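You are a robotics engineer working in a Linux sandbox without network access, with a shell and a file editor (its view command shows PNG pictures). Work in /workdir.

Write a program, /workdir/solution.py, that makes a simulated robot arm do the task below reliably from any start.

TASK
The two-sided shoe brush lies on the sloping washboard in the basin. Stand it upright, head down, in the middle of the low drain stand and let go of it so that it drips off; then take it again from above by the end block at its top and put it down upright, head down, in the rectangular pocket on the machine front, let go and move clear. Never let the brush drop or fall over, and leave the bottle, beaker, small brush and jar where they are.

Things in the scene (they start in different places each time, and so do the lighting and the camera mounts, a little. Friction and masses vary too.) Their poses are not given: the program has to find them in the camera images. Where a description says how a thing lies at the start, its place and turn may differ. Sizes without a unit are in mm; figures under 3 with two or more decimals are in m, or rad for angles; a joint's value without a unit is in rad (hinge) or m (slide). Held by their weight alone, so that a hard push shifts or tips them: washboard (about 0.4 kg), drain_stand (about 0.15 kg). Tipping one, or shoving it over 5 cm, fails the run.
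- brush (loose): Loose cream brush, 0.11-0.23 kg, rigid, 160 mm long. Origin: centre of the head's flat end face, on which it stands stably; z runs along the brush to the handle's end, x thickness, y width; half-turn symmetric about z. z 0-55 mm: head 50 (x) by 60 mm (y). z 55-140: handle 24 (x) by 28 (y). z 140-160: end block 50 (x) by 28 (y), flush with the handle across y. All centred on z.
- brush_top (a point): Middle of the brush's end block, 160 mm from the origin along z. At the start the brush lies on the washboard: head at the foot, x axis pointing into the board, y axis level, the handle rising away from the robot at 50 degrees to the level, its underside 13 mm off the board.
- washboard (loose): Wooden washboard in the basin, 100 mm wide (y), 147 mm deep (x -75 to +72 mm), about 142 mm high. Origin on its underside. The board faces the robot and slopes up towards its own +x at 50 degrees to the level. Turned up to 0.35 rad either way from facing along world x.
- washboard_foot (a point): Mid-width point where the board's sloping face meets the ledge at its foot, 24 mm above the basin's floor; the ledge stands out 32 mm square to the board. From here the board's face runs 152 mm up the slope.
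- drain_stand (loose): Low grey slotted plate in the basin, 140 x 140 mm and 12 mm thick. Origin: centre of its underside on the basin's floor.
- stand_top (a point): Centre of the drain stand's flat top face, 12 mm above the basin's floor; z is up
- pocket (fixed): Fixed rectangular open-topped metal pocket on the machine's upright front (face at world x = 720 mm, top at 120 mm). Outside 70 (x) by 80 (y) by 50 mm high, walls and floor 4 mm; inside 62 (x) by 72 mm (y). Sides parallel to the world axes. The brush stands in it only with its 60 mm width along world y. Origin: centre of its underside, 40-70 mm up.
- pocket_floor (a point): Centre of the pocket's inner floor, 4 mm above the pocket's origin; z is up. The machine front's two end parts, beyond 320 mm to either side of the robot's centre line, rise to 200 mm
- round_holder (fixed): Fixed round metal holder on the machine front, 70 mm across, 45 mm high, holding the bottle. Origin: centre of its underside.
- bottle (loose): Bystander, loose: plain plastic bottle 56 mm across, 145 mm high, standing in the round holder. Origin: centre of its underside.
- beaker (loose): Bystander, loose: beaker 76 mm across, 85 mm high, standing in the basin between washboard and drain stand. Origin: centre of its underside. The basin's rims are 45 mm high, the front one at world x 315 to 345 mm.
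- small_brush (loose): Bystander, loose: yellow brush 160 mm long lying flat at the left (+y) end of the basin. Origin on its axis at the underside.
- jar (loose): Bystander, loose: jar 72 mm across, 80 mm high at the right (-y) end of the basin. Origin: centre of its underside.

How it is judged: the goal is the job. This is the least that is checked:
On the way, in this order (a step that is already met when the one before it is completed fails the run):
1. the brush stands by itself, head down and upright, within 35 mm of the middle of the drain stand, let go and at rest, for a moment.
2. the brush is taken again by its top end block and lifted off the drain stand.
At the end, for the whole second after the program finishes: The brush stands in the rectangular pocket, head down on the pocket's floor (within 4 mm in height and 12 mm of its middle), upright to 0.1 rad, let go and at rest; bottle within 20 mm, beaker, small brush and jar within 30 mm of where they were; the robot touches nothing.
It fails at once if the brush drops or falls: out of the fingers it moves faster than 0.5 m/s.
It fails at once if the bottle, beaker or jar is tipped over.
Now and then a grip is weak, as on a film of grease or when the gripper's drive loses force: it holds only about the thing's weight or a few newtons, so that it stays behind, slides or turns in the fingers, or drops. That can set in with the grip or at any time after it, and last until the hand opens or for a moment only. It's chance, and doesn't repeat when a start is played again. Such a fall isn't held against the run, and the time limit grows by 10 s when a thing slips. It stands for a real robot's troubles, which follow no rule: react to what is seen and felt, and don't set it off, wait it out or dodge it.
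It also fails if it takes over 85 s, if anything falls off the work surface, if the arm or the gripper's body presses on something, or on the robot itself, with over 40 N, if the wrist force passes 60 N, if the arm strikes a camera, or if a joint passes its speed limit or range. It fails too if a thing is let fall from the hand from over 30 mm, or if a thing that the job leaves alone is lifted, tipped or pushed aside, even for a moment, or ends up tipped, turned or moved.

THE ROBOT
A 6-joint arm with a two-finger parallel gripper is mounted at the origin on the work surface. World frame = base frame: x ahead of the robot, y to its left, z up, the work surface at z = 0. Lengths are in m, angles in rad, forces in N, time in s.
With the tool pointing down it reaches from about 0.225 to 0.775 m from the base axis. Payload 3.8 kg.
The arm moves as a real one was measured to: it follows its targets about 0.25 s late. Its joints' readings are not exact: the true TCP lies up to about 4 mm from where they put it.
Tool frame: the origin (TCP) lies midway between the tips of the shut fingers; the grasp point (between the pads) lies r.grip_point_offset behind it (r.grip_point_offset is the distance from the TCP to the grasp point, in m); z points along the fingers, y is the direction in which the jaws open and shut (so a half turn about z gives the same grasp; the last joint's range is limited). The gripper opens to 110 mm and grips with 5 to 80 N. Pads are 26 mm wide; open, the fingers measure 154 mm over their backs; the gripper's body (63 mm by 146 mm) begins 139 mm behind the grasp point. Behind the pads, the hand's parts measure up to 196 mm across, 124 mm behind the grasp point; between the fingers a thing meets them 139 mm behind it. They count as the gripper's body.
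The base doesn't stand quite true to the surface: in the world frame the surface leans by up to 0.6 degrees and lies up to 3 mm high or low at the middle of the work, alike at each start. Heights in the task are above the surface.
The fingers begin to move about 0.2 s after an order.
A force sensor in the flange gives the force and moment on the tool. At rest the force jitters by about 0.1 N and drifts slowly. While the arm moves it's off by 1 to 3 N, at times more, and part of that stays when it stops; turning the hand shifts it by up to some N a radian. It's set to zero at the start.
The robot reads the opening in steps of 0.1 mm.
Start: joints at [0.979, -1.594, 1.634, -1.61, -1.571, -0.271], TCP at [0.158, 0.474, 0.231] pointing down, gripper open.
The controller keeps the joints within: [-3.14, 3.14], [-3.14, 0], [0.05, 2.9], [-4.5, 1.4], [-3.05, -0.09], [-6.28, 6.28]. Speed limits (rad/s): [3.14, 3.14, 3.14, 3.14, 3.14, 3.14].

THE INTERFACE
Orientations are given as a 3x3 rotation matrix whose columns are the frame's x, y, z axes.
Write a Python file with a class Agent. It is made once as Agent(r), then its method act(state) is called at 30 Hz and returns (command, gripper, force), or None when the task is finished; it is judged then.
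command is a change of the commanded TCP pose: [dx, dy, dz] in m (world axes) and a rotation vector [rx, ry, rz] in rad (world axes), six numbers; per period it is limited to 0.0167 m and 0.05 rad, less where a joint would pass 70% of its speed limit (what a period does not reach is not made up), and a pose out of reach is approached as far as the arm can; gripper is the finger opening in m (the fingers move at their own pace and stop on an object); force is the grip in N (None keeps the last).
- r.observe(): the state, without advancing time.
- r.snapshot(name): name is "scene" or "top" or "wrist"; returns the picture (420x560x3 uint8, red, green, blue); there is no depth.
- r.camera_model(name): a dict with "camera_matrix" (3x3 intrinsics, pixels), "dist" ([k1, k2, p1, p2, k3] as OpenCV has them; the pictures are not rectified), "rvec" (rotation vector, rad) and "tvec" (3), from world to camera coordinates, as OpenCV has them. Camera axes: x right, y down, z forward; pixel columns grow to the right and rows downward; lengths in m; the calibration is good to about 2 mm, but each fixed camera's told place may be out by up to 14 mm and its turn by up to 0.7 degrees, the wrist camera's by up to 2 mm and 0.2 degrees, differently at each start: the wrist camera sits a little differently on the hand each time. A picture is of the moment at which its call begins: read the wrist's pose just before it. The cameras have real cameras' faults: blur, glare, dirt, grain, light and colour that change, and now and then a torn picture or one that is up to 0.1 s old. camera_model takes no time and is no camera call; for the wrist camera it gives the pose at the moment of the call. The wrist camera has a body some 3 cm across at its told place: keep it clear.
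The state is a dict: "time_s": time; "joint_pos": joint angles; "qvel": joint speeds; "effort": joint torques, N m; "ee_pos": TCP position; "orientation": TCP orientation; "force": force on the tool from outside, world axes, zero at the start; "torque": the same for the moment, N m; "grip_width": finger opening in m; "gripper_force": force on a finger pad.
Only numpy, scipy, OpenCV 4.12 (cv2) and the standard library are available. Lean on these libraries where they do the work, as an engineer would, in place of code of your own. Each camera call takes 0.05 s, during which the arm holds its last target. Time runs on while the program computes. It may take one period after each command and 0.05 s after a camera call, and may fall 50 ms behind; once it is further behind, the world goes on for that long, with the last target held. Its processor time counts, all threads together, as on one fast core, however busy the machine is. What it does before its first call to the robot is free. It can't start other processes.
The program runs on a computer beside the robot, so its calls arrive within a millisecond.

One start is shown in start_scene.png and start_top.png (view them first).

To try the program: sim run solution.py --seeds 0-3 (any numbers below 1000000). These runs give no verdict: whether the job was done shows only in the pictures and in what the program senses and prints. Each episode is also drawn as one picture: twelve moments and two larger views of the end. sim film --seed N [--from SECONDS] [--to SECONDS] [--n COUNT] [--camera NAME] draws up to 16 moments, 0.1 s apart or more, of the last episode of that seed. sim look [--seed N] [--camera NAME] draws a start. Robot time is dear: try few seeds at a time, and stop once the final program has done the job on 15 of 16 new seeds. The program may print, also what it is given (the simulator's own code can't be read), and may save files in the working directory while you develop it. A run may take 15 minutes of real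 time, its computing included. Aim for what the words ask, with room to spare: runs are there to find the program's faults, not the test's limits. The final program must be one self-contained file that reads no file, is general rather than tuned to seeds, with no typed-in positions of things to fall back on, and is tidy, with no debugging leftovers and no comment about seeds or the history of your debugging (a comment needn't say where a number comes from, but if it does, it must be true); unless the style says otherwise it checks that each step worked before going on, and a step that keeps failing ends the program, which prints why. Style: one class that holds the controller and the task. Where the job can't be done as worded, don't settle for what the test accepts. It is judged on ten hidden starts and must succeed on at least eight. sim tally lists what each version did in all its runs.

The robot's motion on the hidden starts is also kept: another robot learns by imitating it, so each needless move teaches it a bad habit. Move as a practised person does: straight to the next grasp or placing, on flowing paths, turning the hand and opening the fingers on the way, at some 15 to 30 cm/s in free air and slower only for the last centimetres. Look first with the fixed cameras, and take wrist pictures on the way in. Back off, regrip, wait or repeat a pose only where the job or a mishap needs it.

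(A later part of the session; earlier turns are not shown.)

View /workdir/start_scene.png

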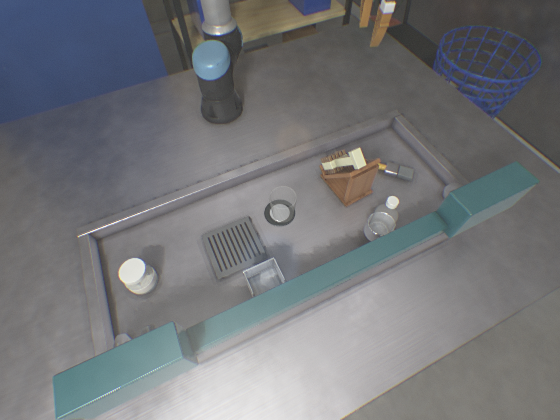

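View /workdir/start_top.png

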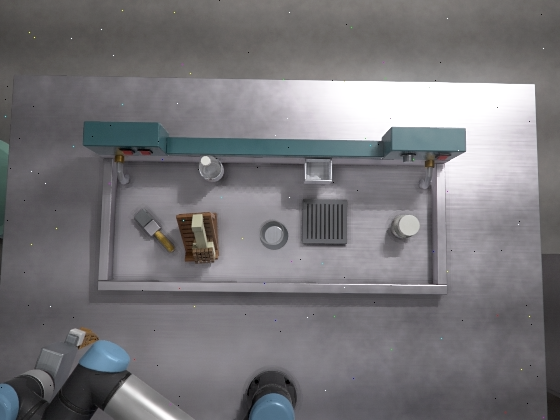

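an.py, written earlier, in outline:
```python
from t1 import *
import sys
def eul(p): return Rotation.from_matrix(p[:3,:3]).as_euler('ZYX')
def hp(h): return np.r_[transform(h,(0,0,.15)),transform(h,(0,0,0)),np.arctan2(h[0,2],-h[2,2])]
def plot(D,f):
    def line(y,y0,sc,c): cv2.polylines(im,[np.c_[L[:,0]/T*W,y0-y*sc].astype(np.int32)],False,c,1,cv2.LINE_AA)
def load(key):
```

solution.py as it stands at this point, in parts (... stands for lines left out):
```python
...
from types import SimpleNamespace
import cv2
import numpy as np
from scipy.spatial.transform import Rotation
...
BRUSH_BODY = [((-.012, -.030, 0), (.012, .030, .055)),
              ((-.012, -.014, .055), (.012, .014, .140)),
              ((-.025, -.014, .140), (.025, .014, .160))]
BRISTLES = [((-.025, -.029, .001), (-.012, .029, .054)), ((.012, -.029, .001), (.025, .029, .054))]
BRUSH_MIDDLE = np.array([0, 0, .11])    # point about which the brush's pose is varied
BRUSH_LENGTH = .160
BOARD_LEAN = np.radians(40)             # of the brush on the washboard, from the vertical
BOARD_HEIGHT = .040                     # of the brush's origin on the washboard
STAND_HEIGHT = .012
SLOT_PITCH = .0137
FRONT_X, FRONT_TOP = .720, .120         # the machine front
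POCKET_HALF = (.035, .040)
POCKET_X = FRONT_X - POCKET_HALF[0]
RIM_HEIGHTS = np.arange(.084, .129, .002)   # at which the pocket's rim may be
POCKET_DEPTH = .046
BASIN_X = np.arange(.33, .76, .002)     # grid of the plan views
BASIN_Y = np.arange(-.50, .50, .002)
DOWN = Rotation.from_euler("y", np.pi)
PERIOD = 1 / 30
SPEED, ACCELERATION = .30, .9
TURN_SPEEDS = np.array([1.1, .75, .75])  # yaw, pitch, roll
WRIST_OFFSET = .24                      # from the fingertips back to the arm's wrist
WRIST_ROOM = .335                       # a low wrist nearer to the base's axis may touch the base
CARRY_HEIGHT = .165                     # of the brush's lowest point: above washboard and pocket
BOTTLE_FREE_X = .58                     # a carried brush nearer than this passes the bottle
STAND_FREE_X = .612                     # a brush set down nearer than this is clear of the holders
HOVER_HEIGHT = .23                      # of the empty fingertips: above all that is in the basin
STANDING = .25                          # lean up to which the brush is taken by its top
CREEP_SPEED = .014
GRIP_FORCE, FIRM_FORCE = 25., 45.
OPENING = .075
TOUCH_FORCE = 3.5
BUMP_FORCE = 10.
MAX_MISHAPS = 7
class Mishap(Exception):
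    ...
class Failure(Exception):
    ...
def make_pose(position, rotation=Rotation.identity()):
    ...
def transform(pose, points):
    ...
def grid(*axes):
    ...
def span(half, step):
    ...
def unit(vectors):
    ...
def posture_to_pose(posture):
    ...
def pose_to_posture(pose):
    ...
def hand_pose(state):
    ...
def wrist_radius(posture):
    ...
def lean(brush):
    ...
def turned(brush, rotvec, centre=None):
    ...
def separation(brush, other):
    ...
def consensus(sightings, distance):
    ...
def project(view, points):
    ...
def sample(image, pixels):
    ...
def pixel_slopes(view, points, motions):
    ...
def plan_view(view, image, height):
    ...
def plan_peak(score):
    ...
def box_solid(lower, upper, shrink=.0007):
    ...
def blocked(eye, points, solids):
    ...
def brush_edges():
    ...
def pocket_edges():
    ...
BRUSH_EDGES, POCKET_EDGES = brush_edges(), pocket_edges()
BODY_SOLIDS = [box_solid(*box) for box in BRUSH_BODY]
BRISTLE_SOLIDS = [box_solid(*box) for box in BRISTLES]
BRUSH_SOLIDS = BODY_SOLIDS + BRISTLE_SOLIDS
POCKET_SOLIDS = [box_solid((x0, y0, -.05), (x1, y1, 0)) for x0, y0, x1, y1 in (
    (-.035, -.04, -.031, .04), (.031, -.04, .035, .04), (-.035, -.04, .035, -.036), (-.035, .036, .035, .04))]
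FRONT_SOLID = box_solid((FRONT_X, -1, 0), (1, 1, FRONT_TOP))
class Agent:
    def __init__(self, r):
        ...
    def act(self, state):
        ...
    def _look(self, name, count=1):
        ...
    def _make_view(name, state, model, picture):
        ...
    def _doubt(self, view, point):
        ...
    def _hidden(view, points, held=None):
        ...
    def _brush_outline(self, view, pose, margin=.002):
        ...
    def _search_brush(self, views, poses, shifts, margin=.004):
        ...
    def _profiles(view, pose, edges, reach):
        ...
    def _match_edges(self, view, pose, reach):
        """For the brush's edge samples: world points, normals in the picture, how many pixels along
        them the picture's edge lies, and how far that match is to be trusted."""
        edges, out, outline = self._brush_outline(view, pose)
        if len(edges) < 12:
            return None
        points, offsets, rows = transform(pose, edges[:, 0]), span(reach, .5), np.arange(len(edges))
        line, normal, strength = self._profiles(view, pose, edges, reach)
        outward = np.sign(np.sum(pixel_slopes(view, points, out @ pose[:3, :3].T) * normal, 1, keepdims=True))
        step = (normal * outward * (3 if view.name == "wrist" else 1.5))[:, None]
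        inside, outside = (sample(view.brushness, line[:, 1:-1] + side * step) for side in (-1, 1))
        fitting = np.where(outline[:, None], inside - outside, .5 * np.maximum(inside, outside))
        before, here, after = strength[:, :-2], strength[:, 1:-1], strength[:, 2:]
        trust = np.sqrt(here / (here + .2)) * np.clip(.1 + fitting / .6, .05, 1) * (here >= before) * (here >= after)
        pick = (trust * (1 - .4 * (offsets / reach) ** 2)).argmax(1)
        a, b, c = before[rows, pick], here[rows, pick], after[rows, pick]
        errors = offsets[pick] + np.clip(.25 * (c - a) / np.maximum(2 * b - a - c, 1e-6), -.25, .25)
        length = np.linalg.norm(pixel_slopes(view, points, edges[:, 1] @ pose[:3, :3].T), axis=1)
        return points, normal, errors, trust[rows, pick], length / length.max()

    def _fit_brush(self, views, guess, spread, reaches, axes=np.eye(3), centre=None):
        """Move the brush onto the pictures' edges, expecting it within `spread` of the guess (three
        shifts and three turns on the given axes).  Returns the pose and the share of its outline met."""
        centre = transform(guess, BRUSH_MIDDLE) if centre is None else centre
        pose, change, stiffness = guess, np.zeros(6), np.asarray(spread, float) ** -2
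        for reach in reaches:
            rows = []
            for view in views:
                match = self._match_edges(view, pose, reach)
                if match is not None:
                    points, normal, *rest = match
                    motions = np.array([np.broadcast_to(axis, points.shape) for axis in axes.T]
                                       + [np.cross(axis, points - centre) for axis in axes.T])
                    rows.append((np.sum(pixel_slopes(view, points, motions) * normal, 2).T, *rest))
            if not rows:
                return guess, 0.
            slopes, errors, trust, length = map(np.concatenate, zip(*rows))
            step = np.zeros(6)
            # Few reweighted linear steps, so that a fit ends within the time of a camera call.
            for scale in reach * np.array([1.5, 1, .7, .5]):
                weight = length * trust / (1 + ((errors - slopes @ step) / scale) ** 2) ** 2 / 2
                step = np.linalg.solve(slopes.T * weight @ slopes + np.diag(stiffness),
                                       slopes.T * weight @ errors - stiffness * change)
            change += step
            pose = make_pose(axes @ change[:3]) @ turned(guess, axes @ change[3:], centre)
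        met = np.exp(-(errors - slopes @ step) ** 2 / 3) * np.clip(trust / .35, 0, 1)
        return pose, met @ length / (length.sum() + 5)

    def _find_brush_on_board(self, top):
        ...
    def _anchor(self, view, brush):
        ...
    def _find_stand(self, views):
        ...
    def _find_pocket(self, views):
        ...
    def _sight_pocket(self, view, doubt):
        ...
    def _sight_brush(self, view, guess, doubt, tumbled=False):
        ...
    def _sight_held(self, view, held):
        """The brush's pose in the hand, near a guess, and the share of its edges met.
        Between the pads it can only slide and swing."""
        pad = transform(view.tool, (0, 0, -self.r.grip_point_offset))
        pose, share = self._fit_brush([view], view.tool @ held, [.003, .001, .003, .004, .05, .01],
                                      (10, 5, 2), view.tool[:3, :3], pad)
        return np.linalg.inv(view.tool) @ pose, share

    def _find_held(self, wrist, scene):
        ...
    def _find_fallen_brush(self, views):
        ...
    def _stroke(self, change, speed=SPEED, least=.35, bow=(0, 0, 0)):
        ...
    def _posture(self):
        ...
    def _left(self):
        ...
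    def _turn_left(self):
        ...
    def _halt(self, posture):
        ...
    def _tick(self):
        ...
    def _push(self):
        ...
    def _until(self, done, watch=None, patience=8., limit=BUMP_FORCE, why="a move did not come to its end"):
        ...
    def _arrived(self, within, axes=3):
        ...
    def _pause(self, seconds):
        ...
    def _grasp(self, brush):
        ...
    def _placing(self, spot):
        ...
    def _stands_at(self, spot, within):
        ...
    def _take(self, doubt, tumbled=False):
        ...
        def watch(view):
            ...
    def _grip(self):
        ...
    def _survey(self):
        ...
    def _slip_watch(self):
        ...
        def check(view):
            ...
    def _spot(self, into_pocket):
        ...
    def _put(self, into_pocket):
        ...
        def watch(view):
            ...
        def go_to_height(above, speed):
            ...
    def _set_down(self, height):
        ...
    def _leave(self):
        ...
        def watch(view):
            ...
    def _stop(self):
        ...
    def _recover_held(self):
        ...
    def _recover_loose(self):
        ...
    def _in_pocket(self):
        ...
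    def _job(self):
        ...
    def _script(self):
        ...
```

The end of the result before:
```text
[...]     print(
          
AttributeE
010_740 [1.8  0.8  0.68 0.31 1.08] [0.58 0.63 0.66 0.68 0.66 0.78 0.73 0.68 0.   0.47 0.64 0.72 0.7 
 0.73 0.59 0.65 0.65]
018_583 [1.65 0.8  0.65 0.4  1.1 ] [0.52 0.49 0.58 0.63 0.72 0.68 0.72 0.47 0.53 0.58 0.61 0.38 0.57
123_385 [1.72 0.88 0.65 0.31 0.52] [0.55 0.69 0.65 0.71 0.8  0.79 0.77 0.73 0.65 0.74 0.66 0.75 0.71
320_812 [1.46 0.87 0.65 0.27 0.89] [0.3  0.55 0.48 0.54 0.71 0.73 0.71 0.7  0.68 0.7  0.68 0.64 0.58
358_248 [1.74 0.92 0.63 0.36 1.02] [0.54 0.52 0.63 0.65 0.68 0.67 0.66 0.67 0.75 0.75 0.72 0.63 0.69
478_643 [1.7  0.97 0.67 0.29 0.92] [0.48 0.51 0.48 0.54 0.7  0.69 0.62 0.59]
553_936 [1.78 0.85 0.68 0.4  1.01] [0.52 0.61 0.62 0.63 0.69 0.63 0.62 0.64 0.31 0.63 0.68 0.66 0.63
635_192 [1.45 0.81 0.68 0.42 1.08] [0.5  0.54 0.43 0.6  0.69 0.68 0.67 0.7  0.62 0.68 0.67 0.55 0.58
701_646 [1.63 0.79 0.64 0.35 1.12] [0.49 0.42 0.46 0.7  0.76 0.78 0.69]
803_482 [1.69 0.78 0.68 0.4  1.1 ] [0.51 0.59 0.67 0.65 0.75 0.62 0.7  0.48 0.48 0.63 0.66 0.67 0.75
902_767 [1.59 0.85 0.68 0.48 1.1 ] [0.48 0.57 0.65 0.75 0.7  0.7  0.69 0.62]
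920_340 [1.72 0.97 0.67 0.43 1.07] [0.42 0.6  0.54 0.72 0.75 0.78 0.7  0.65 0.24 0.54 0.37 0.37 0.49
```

```bash
cd /workdir; python3 - <<'E'
exec(open('ed.py').read())
sub('''them the picture's edge lies, and how far that match is to be trusted."""''','''them the picture's edge lies, how far that match is to be trusted, and relative lengths."""''')
sub('share of its outline met','share of its edges met')
save()
E
rm -f d/r*.pk d/e*.pk; sim run solution.py --seeds 100-107
```

```text
seed 100: ran (19.43 s, 0.05 s of it while the program computed)
  peaks (forces smoothed over 0.04 s; joint_speed as a share of its limit): {'wrist_N': 9.19, 'joint_speed': 0.43}
  printed:
    Done: the brush stands in the pocket.
seed 101: ran (22.04 s, 0.34 s of it while the program computed)
  peaks (forces smoothed over 0.04 s; joint_speed as a share of its limit): {'wrist_N': 52.64, 'joint_speed': 0.36}
  printed:
    5.6 s: the brush slipped in the fingers
    16.9 s: the brush met something on the way down
    Done: the brush stands in the pocket.
seed 102: ran (19.48 s, 0.08 s of it while the program computed)
  peaks (forces smoothed over 0.04 s; joint_speed as a share of its limit): {'wrist_N': 9.57, 'joint_speed': 0.41}
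  printed:
    Done: the brush stands in the pocket.
seed 103: ran (18.57 s, 0.12 s of it while the program computed)
  peaks (forces smoothed over 0.04 s; joint_speed as a share of its limit): {'wrist_N': 7.36, 'joint_speed': 0.37}
  printed:
    Done: the brush stands in the pocket.
seed 104: ran (19.33 s, 0.1 s of it while the program computed)
  peaks (forces smoothed over 0.04 s; joint_speed as a share of its limit): {'wrist_N': 9.01, 'joint_speed': 0.43}
  printed:
    Done: the brush stands in the pocket.
seed 105: ran (18.32 s, 0.09 s of it while the program computed)
  peaks (forces smoothed over 0.04 s; joint_speed as a share of its limit): {'wrist_N': 11.52, 'joint_speed': 0.44}
  printed:
    Done: the brush stands in the pocket.
seed 106: ran (18.07 s, 0.07 s of it while the program computed)
  peaks (forces smoothed over 0.04 s; joint_speed as a share of its limit): {'wrist_N': 10.53, 'joint_speed': 0.33}
  printed:
    Done: the brush stands in the pocket.
seed 107: ran (18.37 s, 0.1 s of it while the program computed)
  peaks (forces smoothed over 0.04 s; joint_speed as a share of its limit): {'wrist_N': 9.55, 'joint_speed': 0.41}
  printed:
    Done: the brush stands in the pocket.
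seed 100 drawn, picture: /workdir/pics/film_50_100.png
seed 101 drawn, picture: /workdir/pics/film_50_101.png
seed 102 drawn, picture: /workdir/pics/film_50_102.png
seed 103 drawn, picture: /workdir/pics/film_50_103.png
seed 104 drawn, picture: /workdir/pics/film_50_104.png
seed 105 drawn, picture: /workdir/pics/film_50_105.png
seed 106 drawn, picture: /workdir/pics/film_50_106.png
seed 107 drawn, picture: /workdir/pics/film_50_107.png
8 run
```

```bash
cd /workdir; sim film --seed 101 --from 13.2 --to 19.2 --n 16 --camera wrist; sim film --seed 101 --from 4.2 --to 12 --n 16 --camera wrist
```

View /workdir/pics/film_50_101.png

View /workdir/pics/part_2_101.png

```text
picture: /workdir/pics/part_2_101.png
picture: /workdir/pics/part_3_101.png
```

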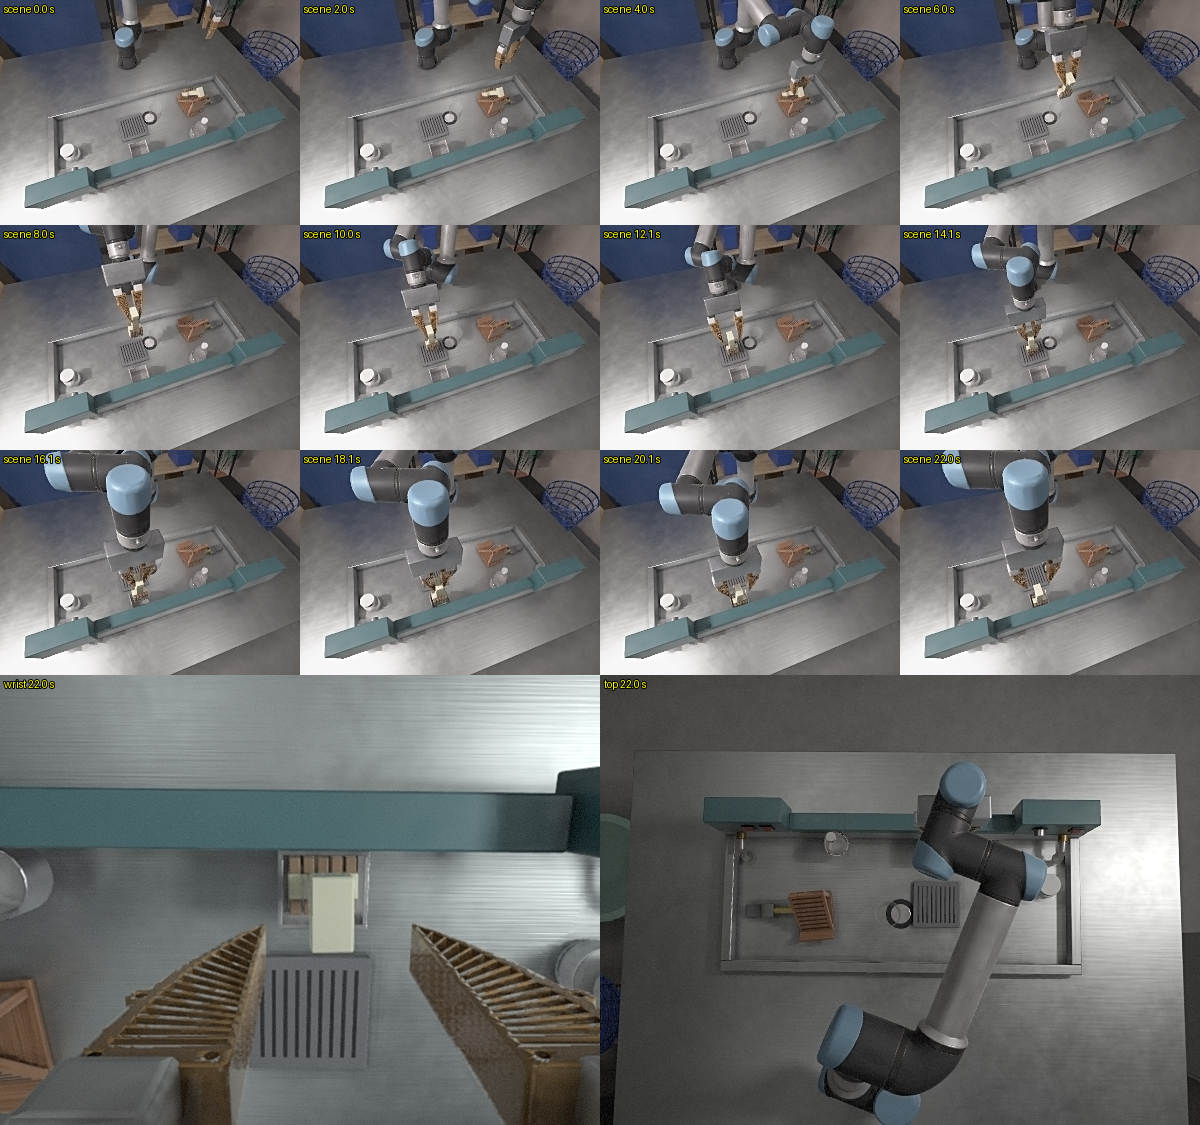

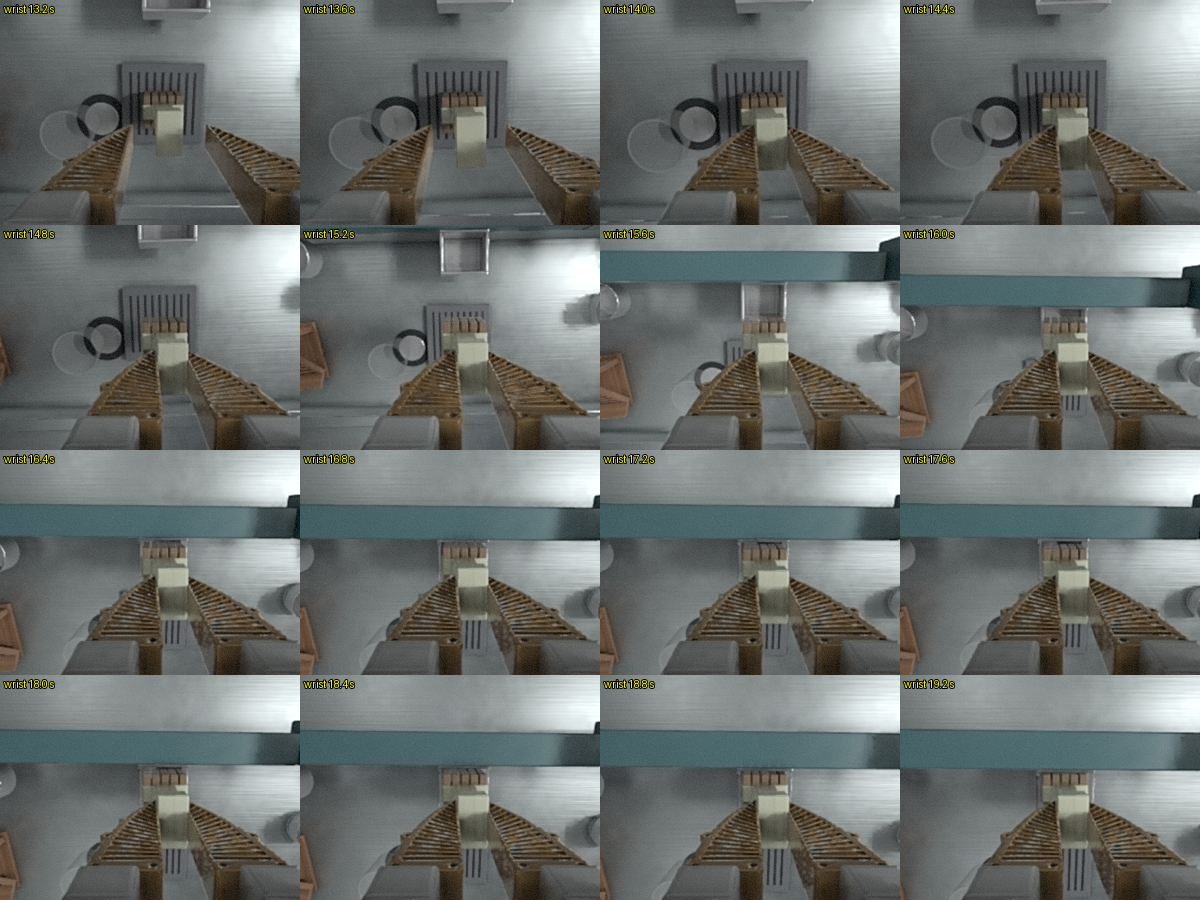

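```bash
cd /workdir; cat solution.py devtail.py > dev.py; sim run dev.py --seeds 101-101; k=$(ls d/r*.pk | head -1 | cut -c4-10); python3 an.py $k 3.3 30 | cut -c1-120; python3 - <<E
from an import *
D=load('$k')
for w in D['V']:
    if any(k=='pocket' and o is not None for k,o in w['res']):
        A.previous=w['prev'];print(w['state']['time_s'],w['state']['ee_pos'],w['rim'],round(A._doubt(mkv(w),w['rim']),4),[o for k,o in w['res'] if k=='pocket'])
E
```

```text
seed 101: ran (17.4 s, 0.1 s of it while the program computed)
  peaks (forces smoothed over 0.04 s; joint_speed as a share of its limit): {'wrist_N': 9.91, 'joint_speed': 0.36}
  printed:
    779_227
      put down at [ 0.0001 -0.0001 -0.0017] 
      put down at [-0.0002  0.     -0.0083] 
    Done: the brush stands in the pocket.
    take 0.4 put 4.0 take 8.2 put 10.7 stand [ 0.518 -0.106  0.012] rim [ 0.685 -0.116  0.116]
      final [-0.0009 -0.0004 -0.0088] lean 0.002
seed 101 drawn, picture: /workdir/pics/film_51_101.png
1 run
3.95 z0.114  H [-0.0235  0.0002 -0.042   0.0733 -0.0002  0.0726 -0.7012] 0.70 [-0.0247 -0.0403 -0.7   ]
4.17 z0.115  H [-0.0234  0.0002 -0.0418  0.0729 -0.0003  0.0732 -0.6965] 0.69 [-0.0247 -0.0403 -0.7   ]
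4.38 z0.129  H [-0.0234  0.0003 -0.0426  0.0723 -0.0002  0.0729 -0.6921] 0.73 [-0.0247 -0.0403 -0.7   ]
4.60 z0.164  H [-0.0235  0.0002 -0.0426  0.0723 -0.0003  0.0729 -0.6922] 0.72 [-0.0247 -0.0403 -0.7   ]
4.82 z0.209  H [-0.0239  0.0004 -0.0435  0.0717 -0.0001  0.0721 -0.6911] 0.75 [-0.0247 -0.0403 -0.7   ]
5.03 z0.247  H [-0.0236  0.0003 -0.0427  0.0722 -0.      0.0727 -0.6925] 0.68 [-0.0247 -0.0403 -0.7   ]
5.25 z0.264  H [-0.0224 -0.0007 -0.0395  0.0734 -0.0004  0.0759 -0.6929] 0.68 [-0.0247 -0.0403 -0.7   ]
5.47 z0.268  H [-0.0232  0.0001 -0.042   0.0727 -0.0001  0.0733 -0.6943] 0.65 [-0.0247 -0.0403 -0.7   ]
5.68 z0.268  H [-0.0234  0.0002 -0.0422  0.0728 -0.0002  0.0729 -0.6958] 0.66 [-0.0247 -0.0403 -0.7   ]
5.90 z0.268  H [-0.0237  0.0002 -0.0424  0.0721 -0.0001  0.073  -0.6931] 0.64 [-0.0247 -0.0403 -0.7   ]
6.12 z0.267  H [-0.0241  0.0003 -0.0426  0.0713  0.      0.0732 -0.6888] 0.61 [-0.0247 -0.0403 -0.7   ]
6.33 z0.266  H [-0.024   0.0003 -0.0422  0.0705  0.      0.0743 -0.6814] 0.62 [-0.0247 -0.0403 -0.7   ]
6.55 z0.250  H [-0.0239  0.0001 -0.042   0.0728 -0.0002  0.0727 -0.7005] 0.57 [-0.0247 -0.0403 -0.7   ]
6.77 z0.217  H [-0.0237 -0.     -0.0411  0.0709 -0.0003  0.0752 -0.6829] 0.57 [-0.0247 -0.0403 -0.7   ]
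9.28 z0.169  B [ 0.5155 -0.1088  0.0103][ 0.0253  0.0005 -0.0007] 
9.50 z0.183  B [ 0.515  -0.108   0.0103][-0.0157  0.0007 -0.0005] 
9.72 z0.183  B [ 0.514  -0.1081  0.01  ][-0.0246  0.0019 -0.0003] 
9.93 z0.167  B [ 0.5141 -0.1079  0.0097][-0.0176  0.0031 -0.0004] 
10.65 z0.140  H [-0.0001 -0.     -0.0197  0.0012 -0.      0.1303 -0.0089] 0.61 [ 0.     -0.0197 -0.002 ]
10.87 z0.141  H [-0.0003 -0.0006 -0.0201  0.0011 -0.0005  0.1299 -0.0091] 0.62 [ 0.     -0.0197 -0.002 ]
11.08 z0.155  H [-0.0003  0.0004 -0.0204  0.001   0.0004  0.1296 -0.009 ] 0.69 [ 0.     -0.0197 -0.002 ]
11.30 z0.190  H [-0.0003 -0.0007 -0.0203  0.0007 -0.0006  0.1297 -0.0062] 0.67 [ 0.     -0.0197 -0.002 ]
11.52 z0.235  H [-0.     -0.0004 -0.0191  0.001  -0.0003  0.1309 -0.007 ] 0.67 P [ 0.683 -0.117  0.118] [ 0.     -0.0197
11.73 z0.274  H [-0.0001  0.     -0.0196  0.001   0.      0.1304 -0.007 ] 0.65 P [ 0.693 -0.117  0.118] [ 0.     -0.0197
11.95 z0.292  H [-0.0003 -0.0012 -0.0169  0.0046 -0.001   0.133  -0.0322] 0.71 [ 0.     -0.0197 -0.002 ]
12.17 z0.295  H [-0.0002 -0.0009 -0.0165  0.004  -0.0008  0.1335 -0.0281] 0.71 [ 0.     -0.0197 -0.002 ]
12.38 z0.290  H [-0.0007 -0.0001 -0.0186  0.0037 -0.0001  0.1313 -0.0289] 0.70 P [ 0.688 -0.116  0.118] [ 0.     -0.0197
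12.60 z0.276  H [-0.0005 -0.0002 -0.0183  0.004  -0.0002  0.1316 -0.0303] 0.66 P [ 0.688 -0.116  0.114] [ 0.     -0.0197
12.82 z0.264  H [-0.0007  0.0001 -0.0186  0.0037  0.0001  0.1313 -0.0296] 0.66 P [ 0.685 -0.116  0.114] [ 0.     -0.0197
13.03 z0.259  H [-0.0006  0.0001 -0.0184  0.0037  0.0002  0.1315 -0.0285] 0.69 P [ 0.685 -0.116  0.116] [ 0.     -0.0197
13.25 z0.253  H [-0.0008  0.0002 -0.0187  0.0035  0.0002  0.1312 -0.0283] 0.68 P [ 0.685 -0.116  0.116] [ 0.     -0.0197
15.67 z0.229  B [ 0.6841 -0.1161  0.0616][-0.0089  0.0021  0.0009] 
15.88 z0.257  B [ 0.6841 -0.1164  0.0612][-0.0388  0.0019  0.0012] 
Traceback (most recent call last):
  File "<stdin>", line 5, in <module>
  File "/workdir/solution.py", line 267, in _doubt
    now, before = (transform(view.from_world @ view.tool @ np.linalg.inv(hand), point)
    ^^^^^^^^^^^
  File "/workdir/solution.py", line 267, in <genexpr>
    now, before = (transform(view.from_world @ view.tool @ np.linalg.inv(hand), point)
                   ~~~~~~~~~^^^^^^^^^^^^^^^^^^^^^^^^^^^^^^^^^^^^^^^^^^^^^^^^^^^^^^^^^^
  File "/workdir/solution.py", line 69, in transform
    return np.asarray(points) @ pose[:3, :3].T + pose[:3, 3]
           ~~~~~~~~~~~~~~~~~~~^~~~~~~~~~~~~~~~
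ValueError: matmul: Input operand 0 does not have enough dimensions (has 0, gufunc core with signature (n?,k),(k,m?)->(n?,m?) requires 1)
```

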